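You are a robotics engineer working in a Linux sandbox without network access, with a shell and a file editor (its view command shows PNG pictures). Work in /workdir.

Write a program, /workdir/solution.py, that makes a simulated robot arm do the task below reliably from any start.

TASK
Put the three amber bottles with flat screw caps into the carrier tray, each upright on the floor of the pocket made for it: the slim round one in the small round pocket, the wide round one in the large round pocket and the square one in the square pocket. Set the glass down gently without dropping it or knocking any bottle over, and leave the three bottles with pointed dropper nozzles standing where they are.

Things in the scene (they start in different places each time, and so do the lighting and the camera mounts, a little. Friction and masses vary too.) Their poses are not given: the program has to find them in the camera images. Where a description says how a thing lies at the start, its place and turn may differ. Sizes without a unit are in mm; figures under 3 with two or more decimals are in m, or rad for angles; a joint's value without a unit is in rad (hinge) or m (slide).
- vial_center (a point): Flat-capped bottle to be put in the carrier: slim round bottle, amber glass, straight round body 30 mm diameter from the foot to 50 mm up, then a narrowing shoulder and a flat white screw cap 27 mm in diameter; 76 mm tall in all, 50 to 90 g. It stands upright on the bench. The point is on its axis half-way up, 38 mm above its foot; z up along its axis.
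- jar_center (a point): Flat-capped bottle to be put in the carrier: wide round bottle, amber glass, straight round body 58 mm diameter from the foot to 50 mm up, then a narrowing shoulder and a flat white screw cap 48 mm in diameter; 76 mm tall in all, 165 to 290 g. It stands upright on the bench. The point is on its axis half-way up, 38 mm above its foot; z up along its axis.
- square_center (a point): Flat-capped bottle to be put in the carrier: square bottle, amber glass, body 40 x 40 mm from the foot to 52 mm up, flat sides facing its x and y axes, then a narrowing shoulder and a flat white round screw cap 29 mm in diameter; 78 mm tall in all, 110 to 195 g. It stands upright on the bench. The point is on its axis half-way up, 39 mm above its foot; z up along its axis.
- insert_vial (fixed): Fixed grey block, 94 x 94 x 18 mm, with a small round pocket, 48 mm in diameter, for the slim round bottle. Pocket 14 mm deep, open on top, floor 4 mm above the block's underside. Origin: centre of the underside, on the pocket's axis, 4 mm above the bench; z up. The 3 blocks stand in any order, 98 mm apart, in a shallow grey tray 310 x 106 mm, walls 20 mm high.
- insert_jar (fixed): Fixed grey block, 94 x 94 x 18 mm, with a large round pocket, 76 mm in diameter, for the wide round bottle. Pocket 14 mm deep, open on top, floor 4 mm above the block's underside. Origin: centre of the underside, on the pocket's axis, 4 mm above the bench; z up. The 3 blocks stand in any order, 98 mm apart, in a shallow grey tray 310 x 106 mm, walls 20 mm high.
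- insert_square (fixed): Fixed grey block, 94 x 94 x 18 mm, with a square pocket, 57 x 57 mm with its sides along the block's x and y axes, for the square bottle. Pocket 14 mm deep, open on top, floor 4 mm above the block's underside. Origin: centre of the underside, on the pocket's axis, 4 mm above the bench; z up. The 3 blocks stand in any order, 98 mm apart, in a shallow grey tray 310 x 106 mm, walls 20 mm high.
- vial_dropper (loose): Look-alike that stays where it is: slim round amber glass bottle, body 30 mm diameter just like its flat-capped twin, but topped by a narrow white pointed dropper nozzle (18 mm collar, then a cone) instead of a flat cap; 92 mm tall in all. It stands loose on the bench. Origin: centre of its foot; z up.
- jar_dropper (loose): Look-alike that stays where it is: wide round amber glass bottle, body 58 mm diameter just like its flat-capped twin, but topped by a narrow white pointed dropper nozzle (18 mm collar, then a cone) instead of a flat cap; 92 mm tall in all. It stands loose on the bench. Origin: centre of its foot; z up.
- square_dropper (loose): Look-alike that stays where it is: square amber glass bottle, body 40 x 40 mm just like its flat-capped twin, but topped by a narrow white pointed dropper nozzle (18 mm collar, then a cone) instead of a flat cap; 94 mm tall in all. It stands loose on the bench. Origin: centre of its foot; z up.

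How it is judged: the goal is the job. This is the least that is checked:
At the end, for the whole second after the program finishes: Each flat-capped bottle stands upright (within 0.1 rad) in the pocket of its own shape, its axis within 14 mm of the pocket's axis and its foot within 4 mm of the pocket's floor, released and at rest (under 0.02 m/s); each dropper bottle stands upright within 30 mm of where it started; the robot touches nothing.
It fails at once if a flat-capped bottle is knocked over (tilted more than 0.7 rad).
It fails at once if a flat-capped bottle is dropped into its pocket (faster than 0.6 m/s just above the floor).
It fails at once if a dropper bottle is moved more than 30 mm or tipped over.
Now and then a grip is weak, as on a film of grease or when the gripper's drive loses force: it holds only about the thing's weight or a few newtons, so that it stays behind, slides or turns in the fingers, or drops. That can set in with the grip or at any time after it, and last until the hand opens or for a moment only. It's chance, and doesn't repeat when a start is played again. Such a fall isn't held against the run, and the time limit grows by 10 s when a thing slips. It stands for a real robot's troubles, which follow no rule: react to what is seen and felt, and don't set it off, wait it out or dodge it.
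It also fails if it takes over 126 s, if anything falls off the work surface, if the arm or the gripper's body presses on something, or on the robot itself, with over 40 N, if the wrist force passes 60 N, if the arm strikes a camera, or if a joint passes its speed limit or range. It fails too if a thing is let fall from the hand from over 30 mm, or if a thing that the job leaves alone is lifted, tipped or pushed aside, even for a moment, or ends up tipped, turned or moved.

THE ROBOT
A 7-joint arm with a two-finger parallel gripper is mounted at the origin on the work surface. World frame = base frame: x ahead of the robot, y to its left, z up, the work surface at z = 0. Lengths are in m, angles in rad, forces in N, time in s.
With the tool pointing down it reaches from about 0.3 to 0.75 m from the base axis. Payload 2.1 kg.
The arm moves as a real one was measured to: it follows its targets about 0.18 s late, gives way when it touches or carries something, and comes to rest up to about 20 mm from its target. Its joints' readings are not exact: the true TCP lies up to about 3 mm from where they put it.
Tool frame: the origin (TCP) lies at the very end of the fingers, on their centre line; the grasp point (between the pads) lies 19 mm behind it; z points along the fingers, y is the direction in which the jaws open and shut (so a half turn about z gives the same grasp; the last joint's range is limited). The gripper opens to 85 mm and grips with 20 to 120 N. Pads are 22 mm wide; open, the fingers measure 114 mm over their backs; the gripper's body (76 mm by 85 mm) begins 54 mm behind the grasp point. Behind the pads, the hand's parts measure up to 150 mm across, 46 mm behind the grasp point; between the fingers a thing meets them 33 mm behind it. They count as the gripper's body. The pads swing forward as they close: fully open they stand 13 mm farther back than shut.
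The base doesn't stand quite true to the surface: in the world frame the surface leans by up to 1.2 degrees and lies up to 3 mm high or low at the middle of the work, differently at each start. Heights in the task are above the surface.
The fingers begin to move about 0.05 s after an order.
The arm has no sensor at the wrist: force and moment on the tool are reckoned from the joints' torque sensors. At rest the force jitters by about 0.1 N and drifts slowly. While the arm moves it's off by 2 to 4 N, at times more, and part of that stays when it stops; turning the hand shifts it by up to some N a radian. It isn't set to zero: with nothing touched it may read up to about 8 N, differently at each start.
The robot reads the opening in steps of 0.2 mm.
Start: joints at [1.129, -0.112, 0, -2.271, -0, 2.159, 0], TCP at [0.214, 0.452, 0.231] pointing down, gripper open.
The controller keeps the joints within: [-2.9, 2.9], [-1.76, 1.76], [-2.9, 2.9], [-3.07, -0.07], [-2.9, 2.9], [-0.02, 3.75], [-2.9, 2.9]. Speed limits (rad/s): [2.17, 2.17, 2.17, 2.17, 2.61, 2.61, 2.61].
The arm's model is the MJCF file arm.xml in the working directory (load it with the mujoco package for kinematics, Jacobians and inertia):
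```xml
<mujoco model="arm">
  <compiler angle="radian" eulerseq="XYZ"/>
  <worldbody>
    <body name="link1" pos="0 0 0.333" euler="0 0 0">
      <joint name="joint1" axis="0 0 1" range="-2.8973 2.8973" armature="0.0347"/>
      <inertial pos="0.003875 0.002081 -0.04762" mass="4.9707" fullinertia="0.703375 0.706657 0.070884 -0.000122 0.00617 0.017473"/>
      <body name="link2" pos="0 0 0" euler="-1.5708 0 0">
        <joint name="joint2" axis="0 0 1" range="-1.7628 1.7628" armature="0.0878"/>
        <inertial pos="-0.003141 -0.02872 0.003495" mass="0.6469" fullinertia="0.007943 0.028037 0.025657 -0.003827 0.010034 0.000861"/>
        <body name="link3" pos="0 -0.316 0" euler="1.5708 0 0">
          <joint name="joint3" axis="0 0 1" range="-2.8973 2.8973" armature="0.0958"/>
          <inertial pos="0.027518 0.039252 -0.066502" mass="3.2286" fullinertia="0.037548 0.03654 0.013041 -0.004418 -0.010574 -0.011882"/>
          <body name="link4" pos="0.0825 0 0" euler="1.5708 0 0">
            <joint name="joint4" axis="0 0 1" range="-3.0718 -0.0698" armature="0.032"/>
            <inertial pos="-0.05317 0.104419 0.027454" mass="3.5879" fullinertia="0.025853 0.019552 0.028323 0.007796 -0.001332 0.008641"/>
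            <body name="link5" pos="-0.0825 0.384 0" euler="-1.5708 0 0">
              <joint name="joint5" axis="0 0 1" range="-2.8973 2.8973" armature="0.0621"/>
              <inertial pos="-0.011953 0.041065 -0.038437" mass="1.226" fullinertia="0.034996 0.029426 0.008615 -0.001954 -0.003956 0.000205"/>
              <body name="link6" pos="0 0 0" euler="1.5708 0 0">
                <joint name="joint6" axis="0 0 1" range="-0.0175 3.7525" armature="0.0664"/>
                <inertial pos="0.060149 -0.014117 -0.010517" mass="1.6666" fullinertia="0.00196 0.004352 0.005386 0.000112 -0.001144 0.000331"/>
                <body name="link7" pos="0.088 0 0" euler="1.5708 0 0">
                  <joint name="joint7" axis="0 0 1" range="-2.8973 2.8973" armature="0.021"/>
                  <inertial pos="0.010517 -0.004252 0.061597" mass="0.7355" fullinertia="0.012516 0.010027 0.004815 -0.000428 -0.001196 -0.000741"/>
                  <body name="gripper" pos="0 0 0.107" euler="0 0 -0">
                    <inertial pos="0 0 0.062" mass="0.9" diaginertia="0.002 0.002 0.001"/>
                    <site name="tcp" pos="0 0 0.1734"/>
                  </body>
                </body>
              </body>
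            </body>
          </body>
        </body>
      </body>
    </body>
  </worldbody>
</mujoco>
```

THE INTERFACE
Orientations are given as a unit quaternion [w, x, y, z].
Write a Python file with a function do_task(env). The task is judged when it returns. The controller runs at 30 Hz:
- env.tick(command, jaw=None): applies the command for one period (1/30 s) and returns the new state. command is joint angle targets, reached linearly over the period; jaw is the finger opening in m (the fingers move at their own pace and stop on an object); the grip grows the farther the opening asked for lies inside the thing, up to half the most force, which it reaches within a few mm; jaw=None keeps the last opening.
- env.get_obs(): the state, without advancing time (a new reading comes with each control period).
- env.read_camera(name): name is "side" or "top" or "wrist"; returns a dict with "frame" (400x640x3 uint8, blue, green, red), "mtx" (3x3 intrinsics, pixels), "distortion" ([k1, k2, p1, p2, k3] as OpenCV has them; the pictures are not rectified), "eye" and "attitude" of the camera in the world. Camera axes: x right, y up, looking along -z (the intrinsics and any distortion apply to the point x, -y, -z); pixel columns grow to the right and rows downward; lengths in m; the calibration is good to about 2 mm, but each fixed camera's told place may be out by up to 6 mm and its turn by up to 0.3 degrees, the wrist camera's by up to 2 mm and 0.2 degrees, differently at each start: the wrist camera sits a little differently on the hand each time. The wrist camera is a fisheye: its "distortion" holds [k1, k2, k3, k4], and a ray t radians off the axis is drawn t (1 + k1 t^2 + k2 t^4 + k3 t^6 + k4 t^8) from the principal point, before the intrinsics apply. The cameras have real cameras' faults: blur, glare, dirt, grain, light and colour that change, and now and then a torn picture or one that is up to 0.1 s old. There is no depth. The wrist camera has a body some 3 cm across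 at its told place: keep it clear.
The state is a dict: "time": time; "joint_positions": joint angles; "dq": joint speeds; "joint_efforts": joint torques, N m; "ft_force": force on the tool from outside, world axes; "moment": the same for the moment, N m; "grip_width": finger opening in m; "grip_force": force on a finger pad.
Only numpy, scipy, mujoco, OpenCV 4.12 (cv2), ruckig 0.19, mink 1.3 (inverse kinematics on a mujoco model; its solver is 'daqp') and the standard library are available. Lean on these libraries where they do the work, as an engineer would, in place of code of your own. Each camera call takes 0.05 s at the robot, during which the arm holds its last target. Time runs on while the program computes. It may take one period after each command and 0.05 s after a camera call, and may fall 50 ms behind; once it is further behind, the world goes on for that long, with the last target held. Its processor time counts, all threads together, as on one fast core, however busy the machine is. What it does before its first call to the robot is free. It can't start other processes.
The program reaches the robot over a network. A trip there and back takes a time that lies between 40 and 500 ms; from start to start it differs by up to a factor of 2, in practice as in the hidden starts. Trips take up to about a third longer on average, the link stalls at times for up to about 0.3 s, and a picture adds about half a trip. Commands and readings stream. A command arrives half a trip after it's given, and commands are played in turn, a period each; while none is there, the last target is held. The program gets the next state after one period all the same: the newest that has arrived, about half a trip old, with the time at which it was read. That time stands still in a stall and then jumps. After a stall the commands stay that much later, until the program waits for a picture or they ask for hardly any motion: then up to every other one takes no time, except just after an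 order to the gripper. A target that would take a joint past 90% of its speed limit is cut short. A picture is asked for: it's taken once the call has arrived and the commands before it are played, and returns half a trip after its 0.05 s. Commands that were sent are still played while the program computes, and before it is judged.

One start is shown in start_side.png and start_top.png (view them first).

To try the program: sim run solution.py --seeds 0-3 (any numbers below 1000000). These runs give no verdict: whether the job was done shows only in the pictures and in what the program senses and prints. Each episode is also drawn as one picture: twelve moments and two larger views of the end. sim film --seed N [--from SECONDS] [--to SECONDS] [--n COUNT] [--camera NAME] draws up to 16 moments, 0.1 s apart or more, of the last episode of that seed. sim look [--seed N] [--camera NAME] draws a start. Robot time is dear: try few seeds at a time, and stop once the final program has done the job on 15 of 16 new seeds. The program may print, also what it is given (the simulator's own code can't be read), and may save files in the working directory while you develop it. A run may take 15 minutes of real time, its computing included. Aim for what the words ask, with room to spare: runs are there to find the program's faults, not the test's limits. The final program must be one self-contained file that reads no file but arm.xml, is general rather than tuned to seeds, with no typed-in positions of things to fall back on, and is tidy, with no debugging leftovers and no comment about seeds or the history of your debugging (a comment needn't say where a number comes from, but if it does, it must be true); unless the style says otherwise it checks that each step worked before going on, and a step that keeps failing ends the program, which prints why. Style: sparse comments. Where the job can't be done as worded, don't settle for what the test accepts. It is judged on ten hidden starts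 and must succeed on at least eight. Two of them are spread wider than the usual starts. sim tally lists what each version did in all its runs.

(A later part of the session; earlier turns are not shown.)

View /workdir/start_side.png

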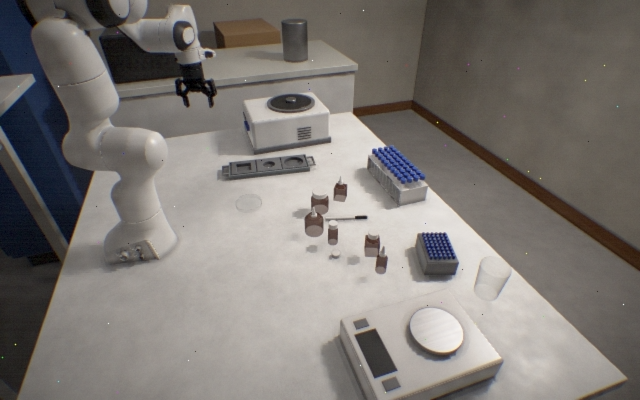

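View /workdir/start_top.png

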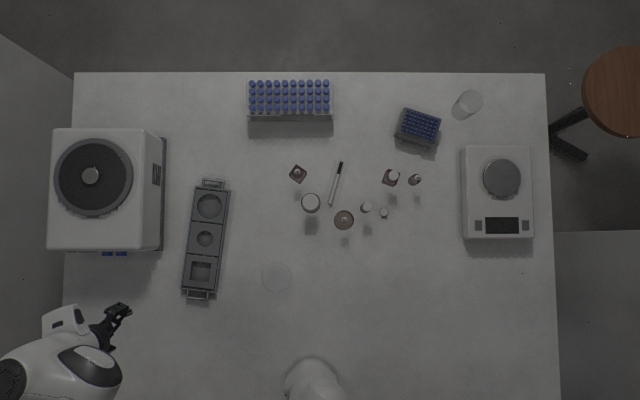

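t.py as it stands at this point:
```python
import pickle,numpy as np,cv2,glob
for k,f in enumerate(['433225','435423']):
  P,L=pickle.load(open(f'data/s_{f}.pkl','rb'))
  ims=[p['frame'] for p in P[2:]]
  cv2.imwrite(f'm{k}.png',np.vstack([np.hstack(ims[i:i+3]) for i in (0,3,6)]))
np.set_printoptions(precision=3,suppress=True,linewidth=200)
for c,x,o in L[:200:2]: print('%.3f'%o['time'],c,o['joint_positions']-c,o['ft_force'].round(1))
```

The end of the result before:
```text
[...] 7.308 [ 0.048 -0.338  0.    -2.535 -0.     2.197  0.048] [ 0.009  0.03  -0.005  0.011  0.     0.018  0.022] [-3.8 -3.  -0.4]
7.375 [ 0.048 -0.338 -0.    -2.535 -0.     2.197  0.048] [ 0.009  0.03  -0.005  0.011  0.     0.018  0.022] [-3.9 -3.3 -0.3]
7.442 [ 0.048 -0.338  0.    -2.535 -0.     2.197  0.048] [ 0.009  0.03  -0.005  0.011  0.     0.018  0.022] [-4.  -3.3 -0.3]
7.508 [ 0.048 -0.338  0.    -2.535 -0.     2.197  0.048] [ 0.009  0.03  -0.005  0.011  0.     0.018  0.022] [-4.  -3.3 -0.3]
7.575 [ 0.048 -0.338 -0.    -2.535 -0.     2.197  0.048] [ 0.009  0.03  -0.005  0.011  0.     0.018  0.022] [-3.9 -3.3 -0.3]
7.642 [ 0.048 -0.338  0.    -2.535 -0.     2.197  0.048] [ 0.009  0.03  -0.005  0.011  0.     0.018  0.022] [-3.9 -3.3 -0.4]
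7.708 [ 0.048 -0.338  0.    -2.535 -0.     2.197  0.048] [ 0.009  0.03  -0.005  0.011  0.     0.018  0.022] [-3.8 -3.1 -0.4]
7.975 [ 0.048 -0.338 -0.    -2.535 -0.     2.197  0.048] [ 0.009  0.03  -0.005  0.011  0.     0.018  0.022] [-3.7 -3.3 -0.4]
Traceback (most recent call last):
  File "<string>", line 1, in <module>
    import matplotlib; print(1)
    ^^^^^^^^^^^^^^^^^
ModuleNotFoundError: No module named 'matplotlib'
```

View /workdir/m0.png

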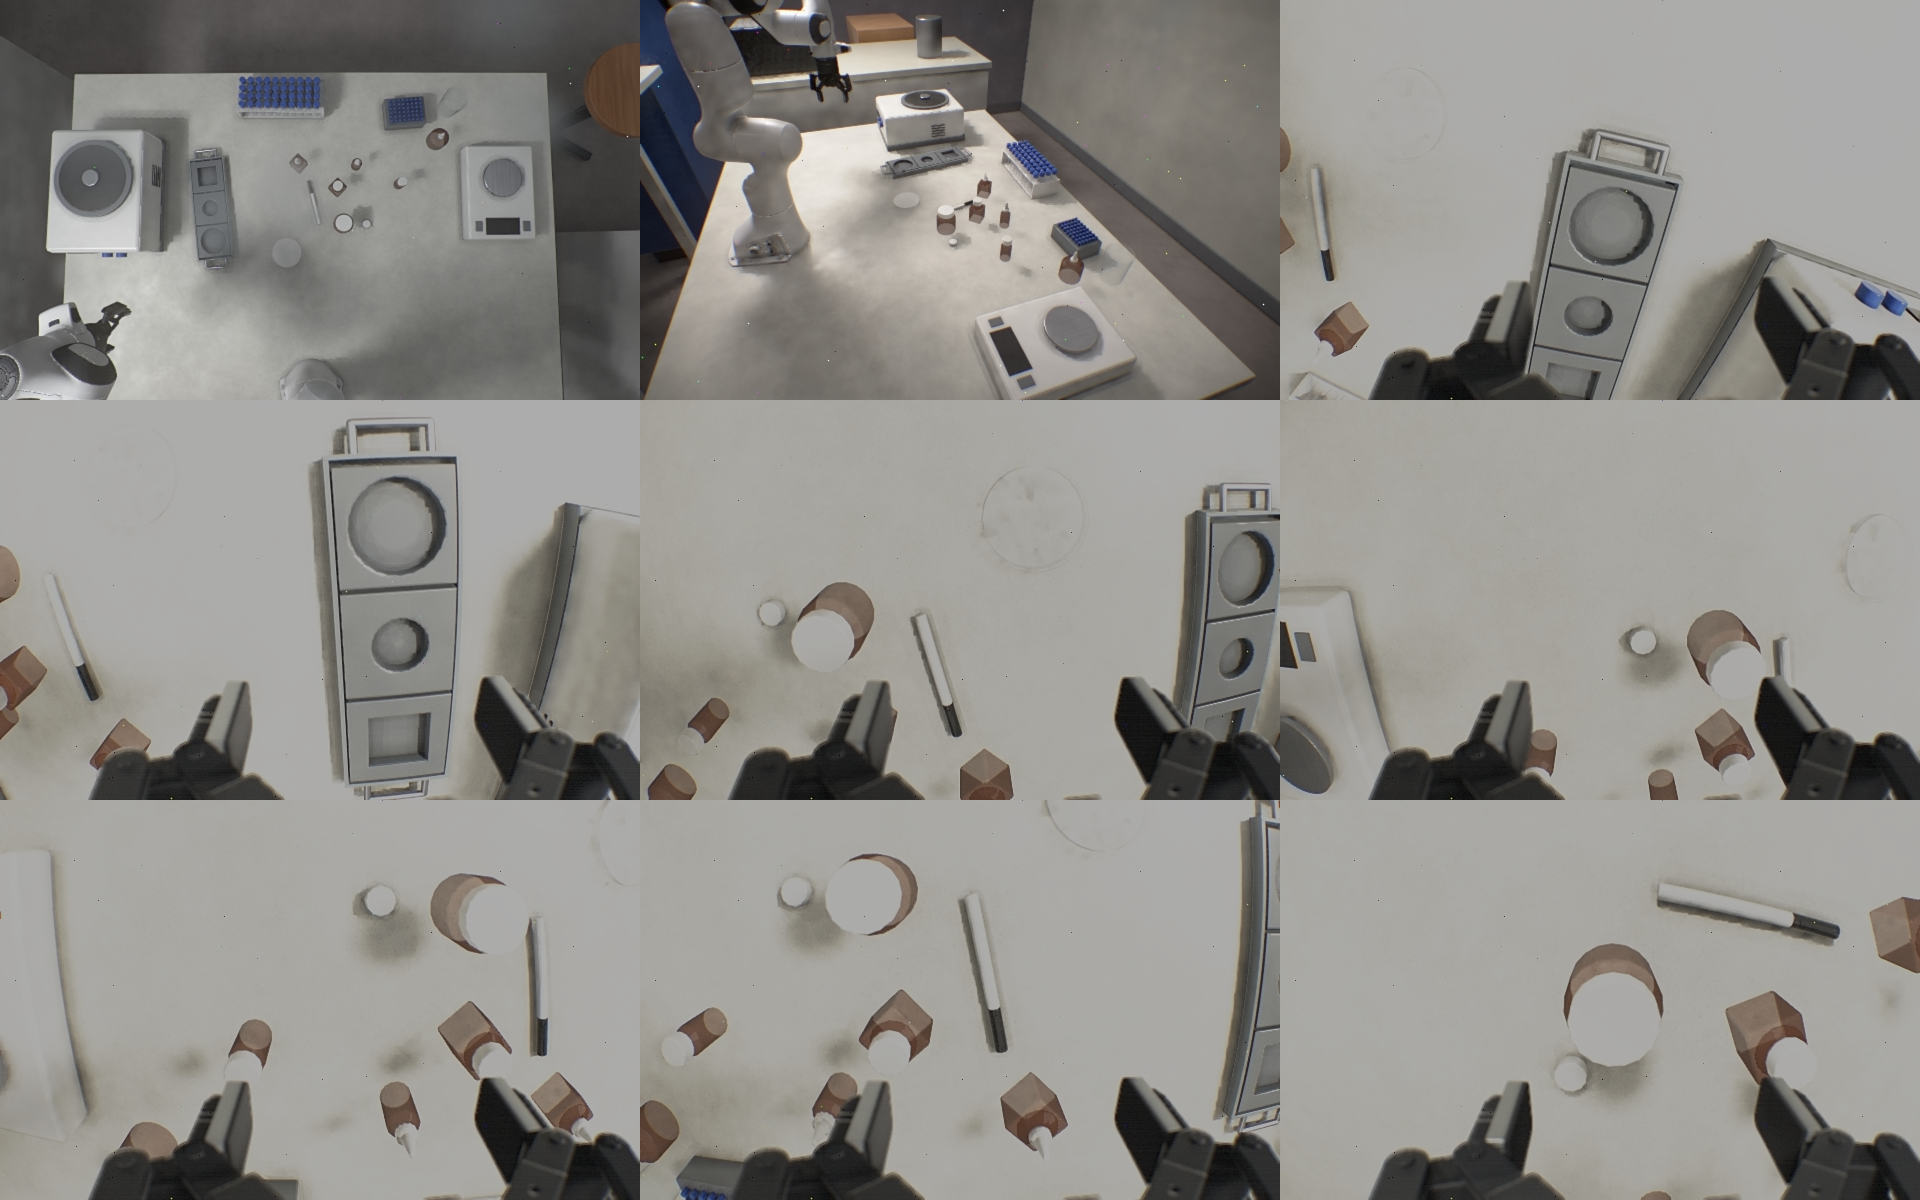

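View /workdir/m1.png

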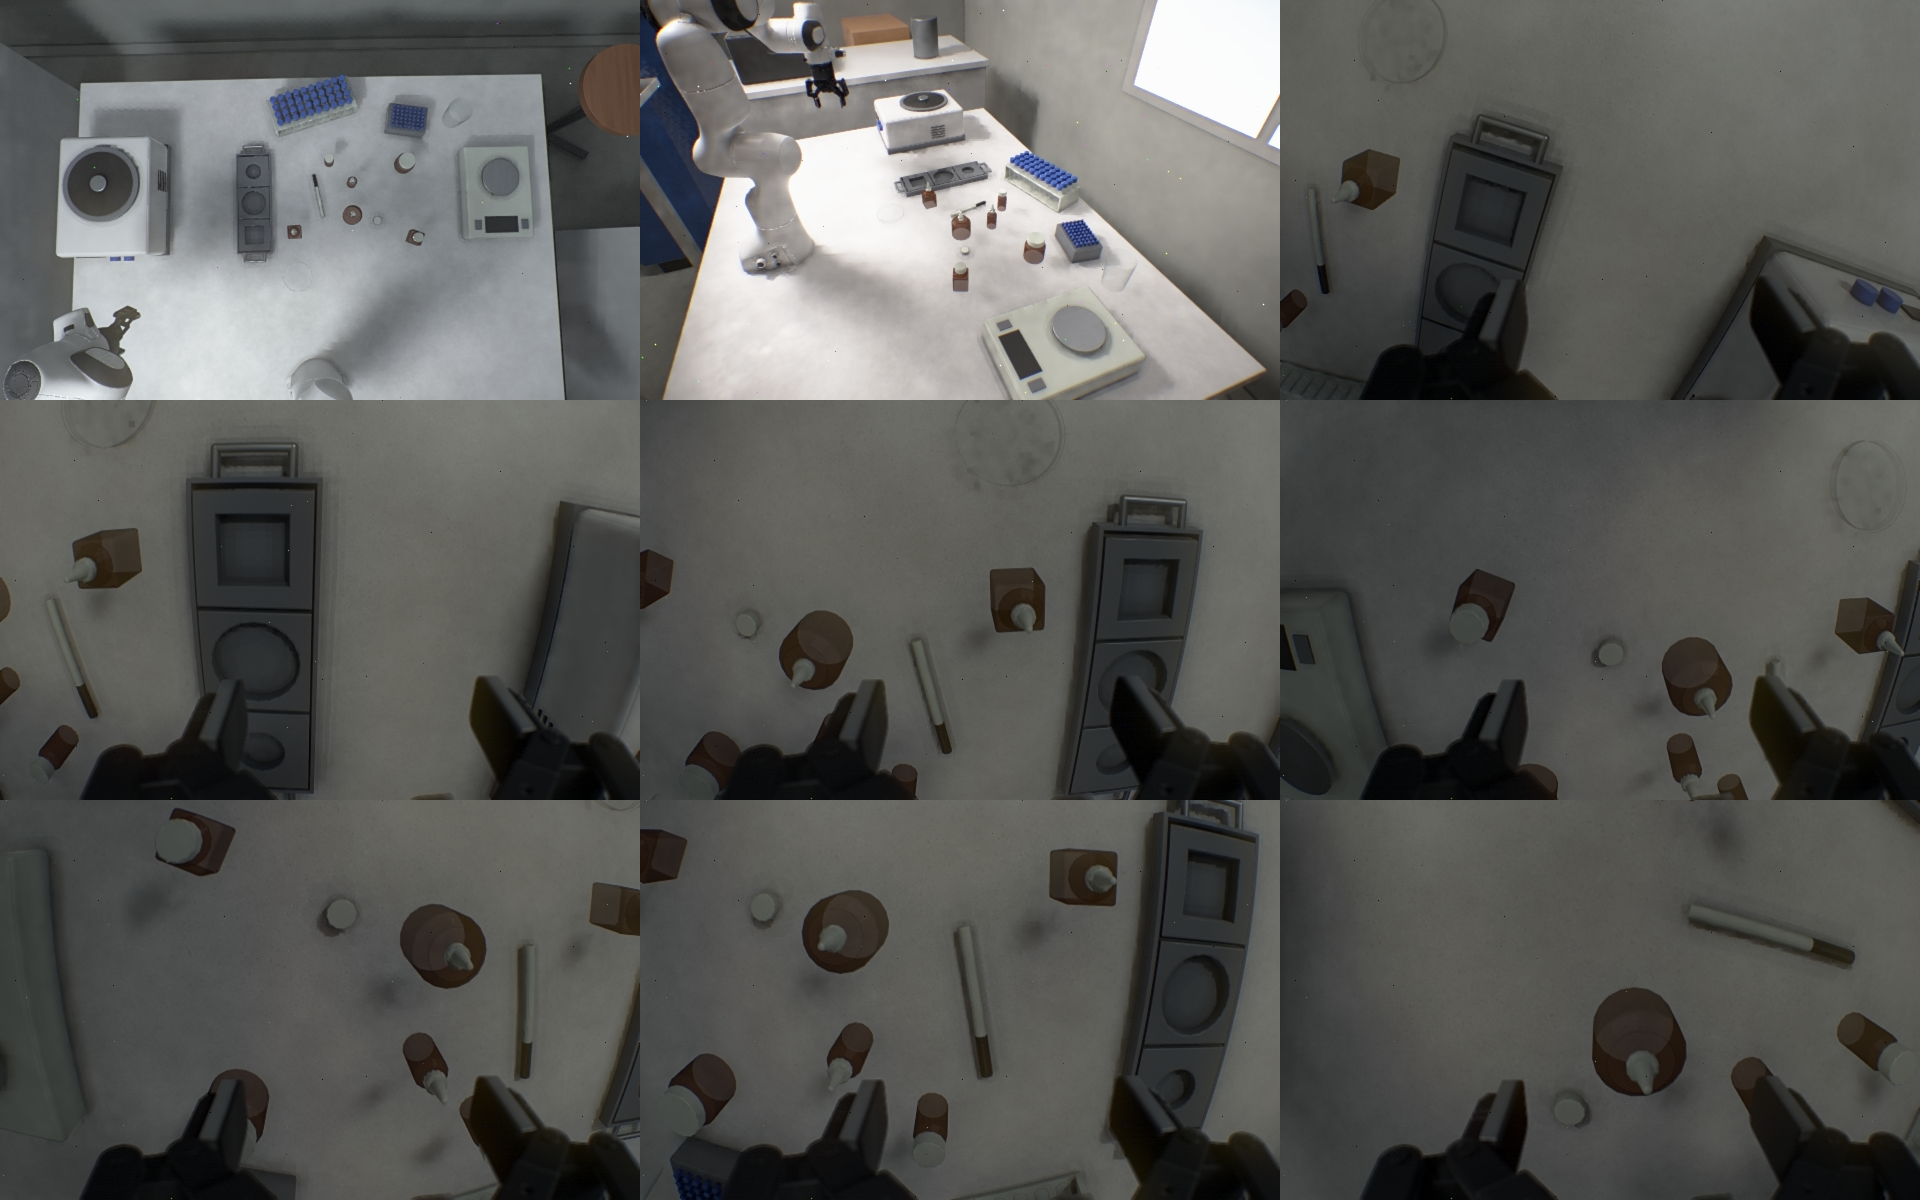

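```bash
cd /workdir; cat > t.py <<'E'
import pickle,numpy as np,cv2,glob
def amber(fr):
    f=cv2.GaussianBlur(cv2.medianBlur(fr,3).astype(np.float32),(0,0),.7)+8
    a=np.log(f[...,2]/f[...,1])
    s=cv2.resize(a,None,fx=.25,fy=.25,interpolation=cv2.INTER_AREA)
    bg=cv2.medianBlur(np.clip(s*400+128,0,255).astype(np.uint8),51).astype(np.float32)
    return a-cv2.resize((bg-128)/400,(640,400))
rows=[];rows2=[]
for f in sorted(glob.glob('data/s_*')):
  P,L=pickle.load(open(f,'rb'))
  rows.append(np.hstack([np.clip(amber(P[i]['frame'])*600+40,0,255).astype(np.uint8) for i in (0,1,8,9)]))
  rows2.append(np.hstack([P[i]['frame'] for i in (5,8,10)]))
cv2.imwrite('m0.png',cv2.resize(np.vstack(rows),None,fx=.75,fy=.75,interpolation=cv2.INTER_AREA))
cv2.imwrite('m1.png',np.vstack(rows2[:4]))
E
python t.py
cat > ident.py <<'E'
import pickle,numpy as np,mujoco
from scipy.signal import savgol_filter as sg
np.set_printoptions(precision=3,suppress=True,linewidth=200)
M=mujoco.MjModel.from_xml_path('arm.xml');D=mujoco.MjData(M);M.opt.gravity[:]=0
P,L=pickle.load(open('data/s_435423.pkl','rb'))
t=np.array([o['time'] for c,x,o in L]);Q=np.array([o['joint_positions'] for c,x,o in L]);C=np.array([c for c,x,o in L])
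from scipy.interpolate import CubicSpline
for dl in [.08,.1,.12,.14,.16]:
  A=[];b=[]
  for s in range(7):
    sl=slice(s*66,s*66+66);ts=t[sl];k=np.arange(66)/30;tc=k+np.median(ts-k)+dl
    u,i=np.unique(ts,return_index=True);sp=CubicSpline(u,Q[sl][i])
    for tt in u[2:-2]:
      q=sp(tt);dq=sp(tt,1);dd=sp(tt,2);c=np.array([np.interp(tt,tc,C[sl][:,j]) for j in range(7)])
      D.qpos[:]=q;D.qvel[:]=dq;D.qacc[:]=dd;mujoco.mj_inverse(M,D);J=np.zeros((6,7));mujoco.mj_jacSite(M,D,J[:3],J[3:],0)
      e=c-q;Jp=J[:3].T@J[:3];Jr=J[3:].T@J[3:]
      a=np.c_[np.diag(e),Jp@e,Jr@e,-np.diag(dq),-Jp@dq,-Jr@dq,-np.diag(np.sign(dq)),-np.eye(7)]
      m=abs(dq)>.02;A.append(a[m]);b.append(D.qfrc_inverse[m].copy())
  A=np.vstack(A);b=np.concatenate(b)
  x=np.linalg.lstsq(A,b)[0];print(dl,np.std(A@x-b),np.std(b));print(x[:9],x[9:18],x[18:25],x[25:],sep='\n')
  k=np.array([40,30,50,25,35,25,10]);x=np.linalg.lstsq(A[:,7:],b-A[:,:7]@k)[0];x=np.r_[k,x];print('  fixed',np.std(A@x-b),x[:9],x[9:18],x[18:25],x[25:],sep='\n   ')
E
python ident.py
```

View /workdir/m0.png

View /workdir/m1.png

```text
0.08 0.14679055714291459 0.6306293200830401
[ 27.89   29.492   3.256  -3.024  -0.     19.504   1.225 127.877  -0.156]
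[ 4.713  5.933  4.803  0.199  0.     3.074  0.227 21.816  0.021]
[ 0.527  0.832 -0.049  0.209 -0.     0.423  0.021]
[-0.168 -0.555 -0.049  0.374  0.    -0.055 -0.003]
  fixed
   0.2848173032937504
   [40.    30.    50.    25.    35.    25.    10.    70.007 -1.154]
   [  6.64    6.047 -40.086   5.983   0.      6.027   2.236  13.256  -0.183]
   [0.49  0.856 0.463 0.803 0.    0.244 0.111]
   [-0.164 -0.392  0.463  0.296  0.    -0.139  0.064]
0.1 0.14975433543307284 0.6306293200830401
[ 35.067  33.503   5.672  -2.582   0.     23.79    1.723 142.864  -0.384]
[ 5.562  6.407  8.368  0.542 -0.     3.493  0.269 21.328  0.018]
[ 0.571  0.906 -0.094  0.253  0.     0.509  0.029]
[-0.175 -0.629 -0.094  0.403  0.    -0.098 -0.009]
  fixed
   0.26163349886712756
   [ 40.     30.     50.     25.     35.     25.     10.    110.971  -0.624]
   [  5.701   5.663 -33.83    5.828   0.      5.022   2.03   19.582   0.003]
   [ 0.514  0.829  0.414  0.869 -0.     0.338  0.118]
   [-0.185 -0.517  0.414  0.404  0.    -0.114  0.054]
0.12 0.15868391709094998 0.6306293200830401
[ 44.059  38.436   7.207  -1.833   0.     29.078   2.384 159.726  -0.677]
[ 6.436  6.928 10.632  0.966 -0.     3.953  0.319 20.329  0.016]
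[ 0.629  0.997 -0.128  0.309 -0.     0.608  0.039]
[-0.186 -0.714 -0.128  0.435  0.    -0.152 -0.015]
  fixed
   0.2479580815171651
   [ 40.     30.     50.     25.     35.     25.     10.    158.885  -0.002]
   [  4.745   5.262 -28.395   5.711  -0.      3.806   1.808  25.323   0.198]
   [0.546 0.802 0.368 0.95  0.    0.464 0.129]
   [-0.209 -0.654  0.368  0.526  0.    -0.094  0.041]
0.14 0.17643922174694612 0.6306293200830401
[ 55.54   44.709  10.347  -0.731   0.     35.953   3.333 179.699  -1.128]
[ 7.347  7.534 15.265  1.486 -0.     4.501  0.382 18.776  0.008]
[ 0.705  1.113 -0.188  0.38   0.     0.728  0.05 ]
[-0.199 -0.818 -0.188  0.473  0.    -0.22  -0.021]
  fixed
   0.2482433494863705
   [ 40.     30.     50.     25.     35.     25.     10.    214.644   0.675]
   [  3.798   4.859 -19.289   5.655  -0.      2.354   1.569  30.126   0.394]
   [0.582 0.773 0.273 1.047 0.    0.629 0.143]
   [-0.231 -0.807  0.273  0.664  0.    -0.081  0.025]
0.16 0.20669902098236187 0.6306293200830401
[ 69.459  52.734  12.928   0.63    0.     44.651   4.587 203.067  -1.843]
[ 8.188  8.226 19.071  2.083  0.     5.074  0.446 16.394 -0.015]
[ 0.794  1.259 -0.244  0.467 -0.     0.87   0.063]
[-0.211 -0.944 -0.244  0.516  0.    -0.307 -0.027]
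  fixed
   0.26904663767385834
   [ 40.     30.     50.     25.     35.     25.     10.    273.943   1.174]
   [  2.937   4.461 -12.129   5.651  -0.      0.716   1.314  32.837   0.543]
   [0.618 0.739 0.188 1.152 0.    0.825 0.157]
   [-0.247 -0.961  0.188  0.803  0.    -0.082  0.007]
```

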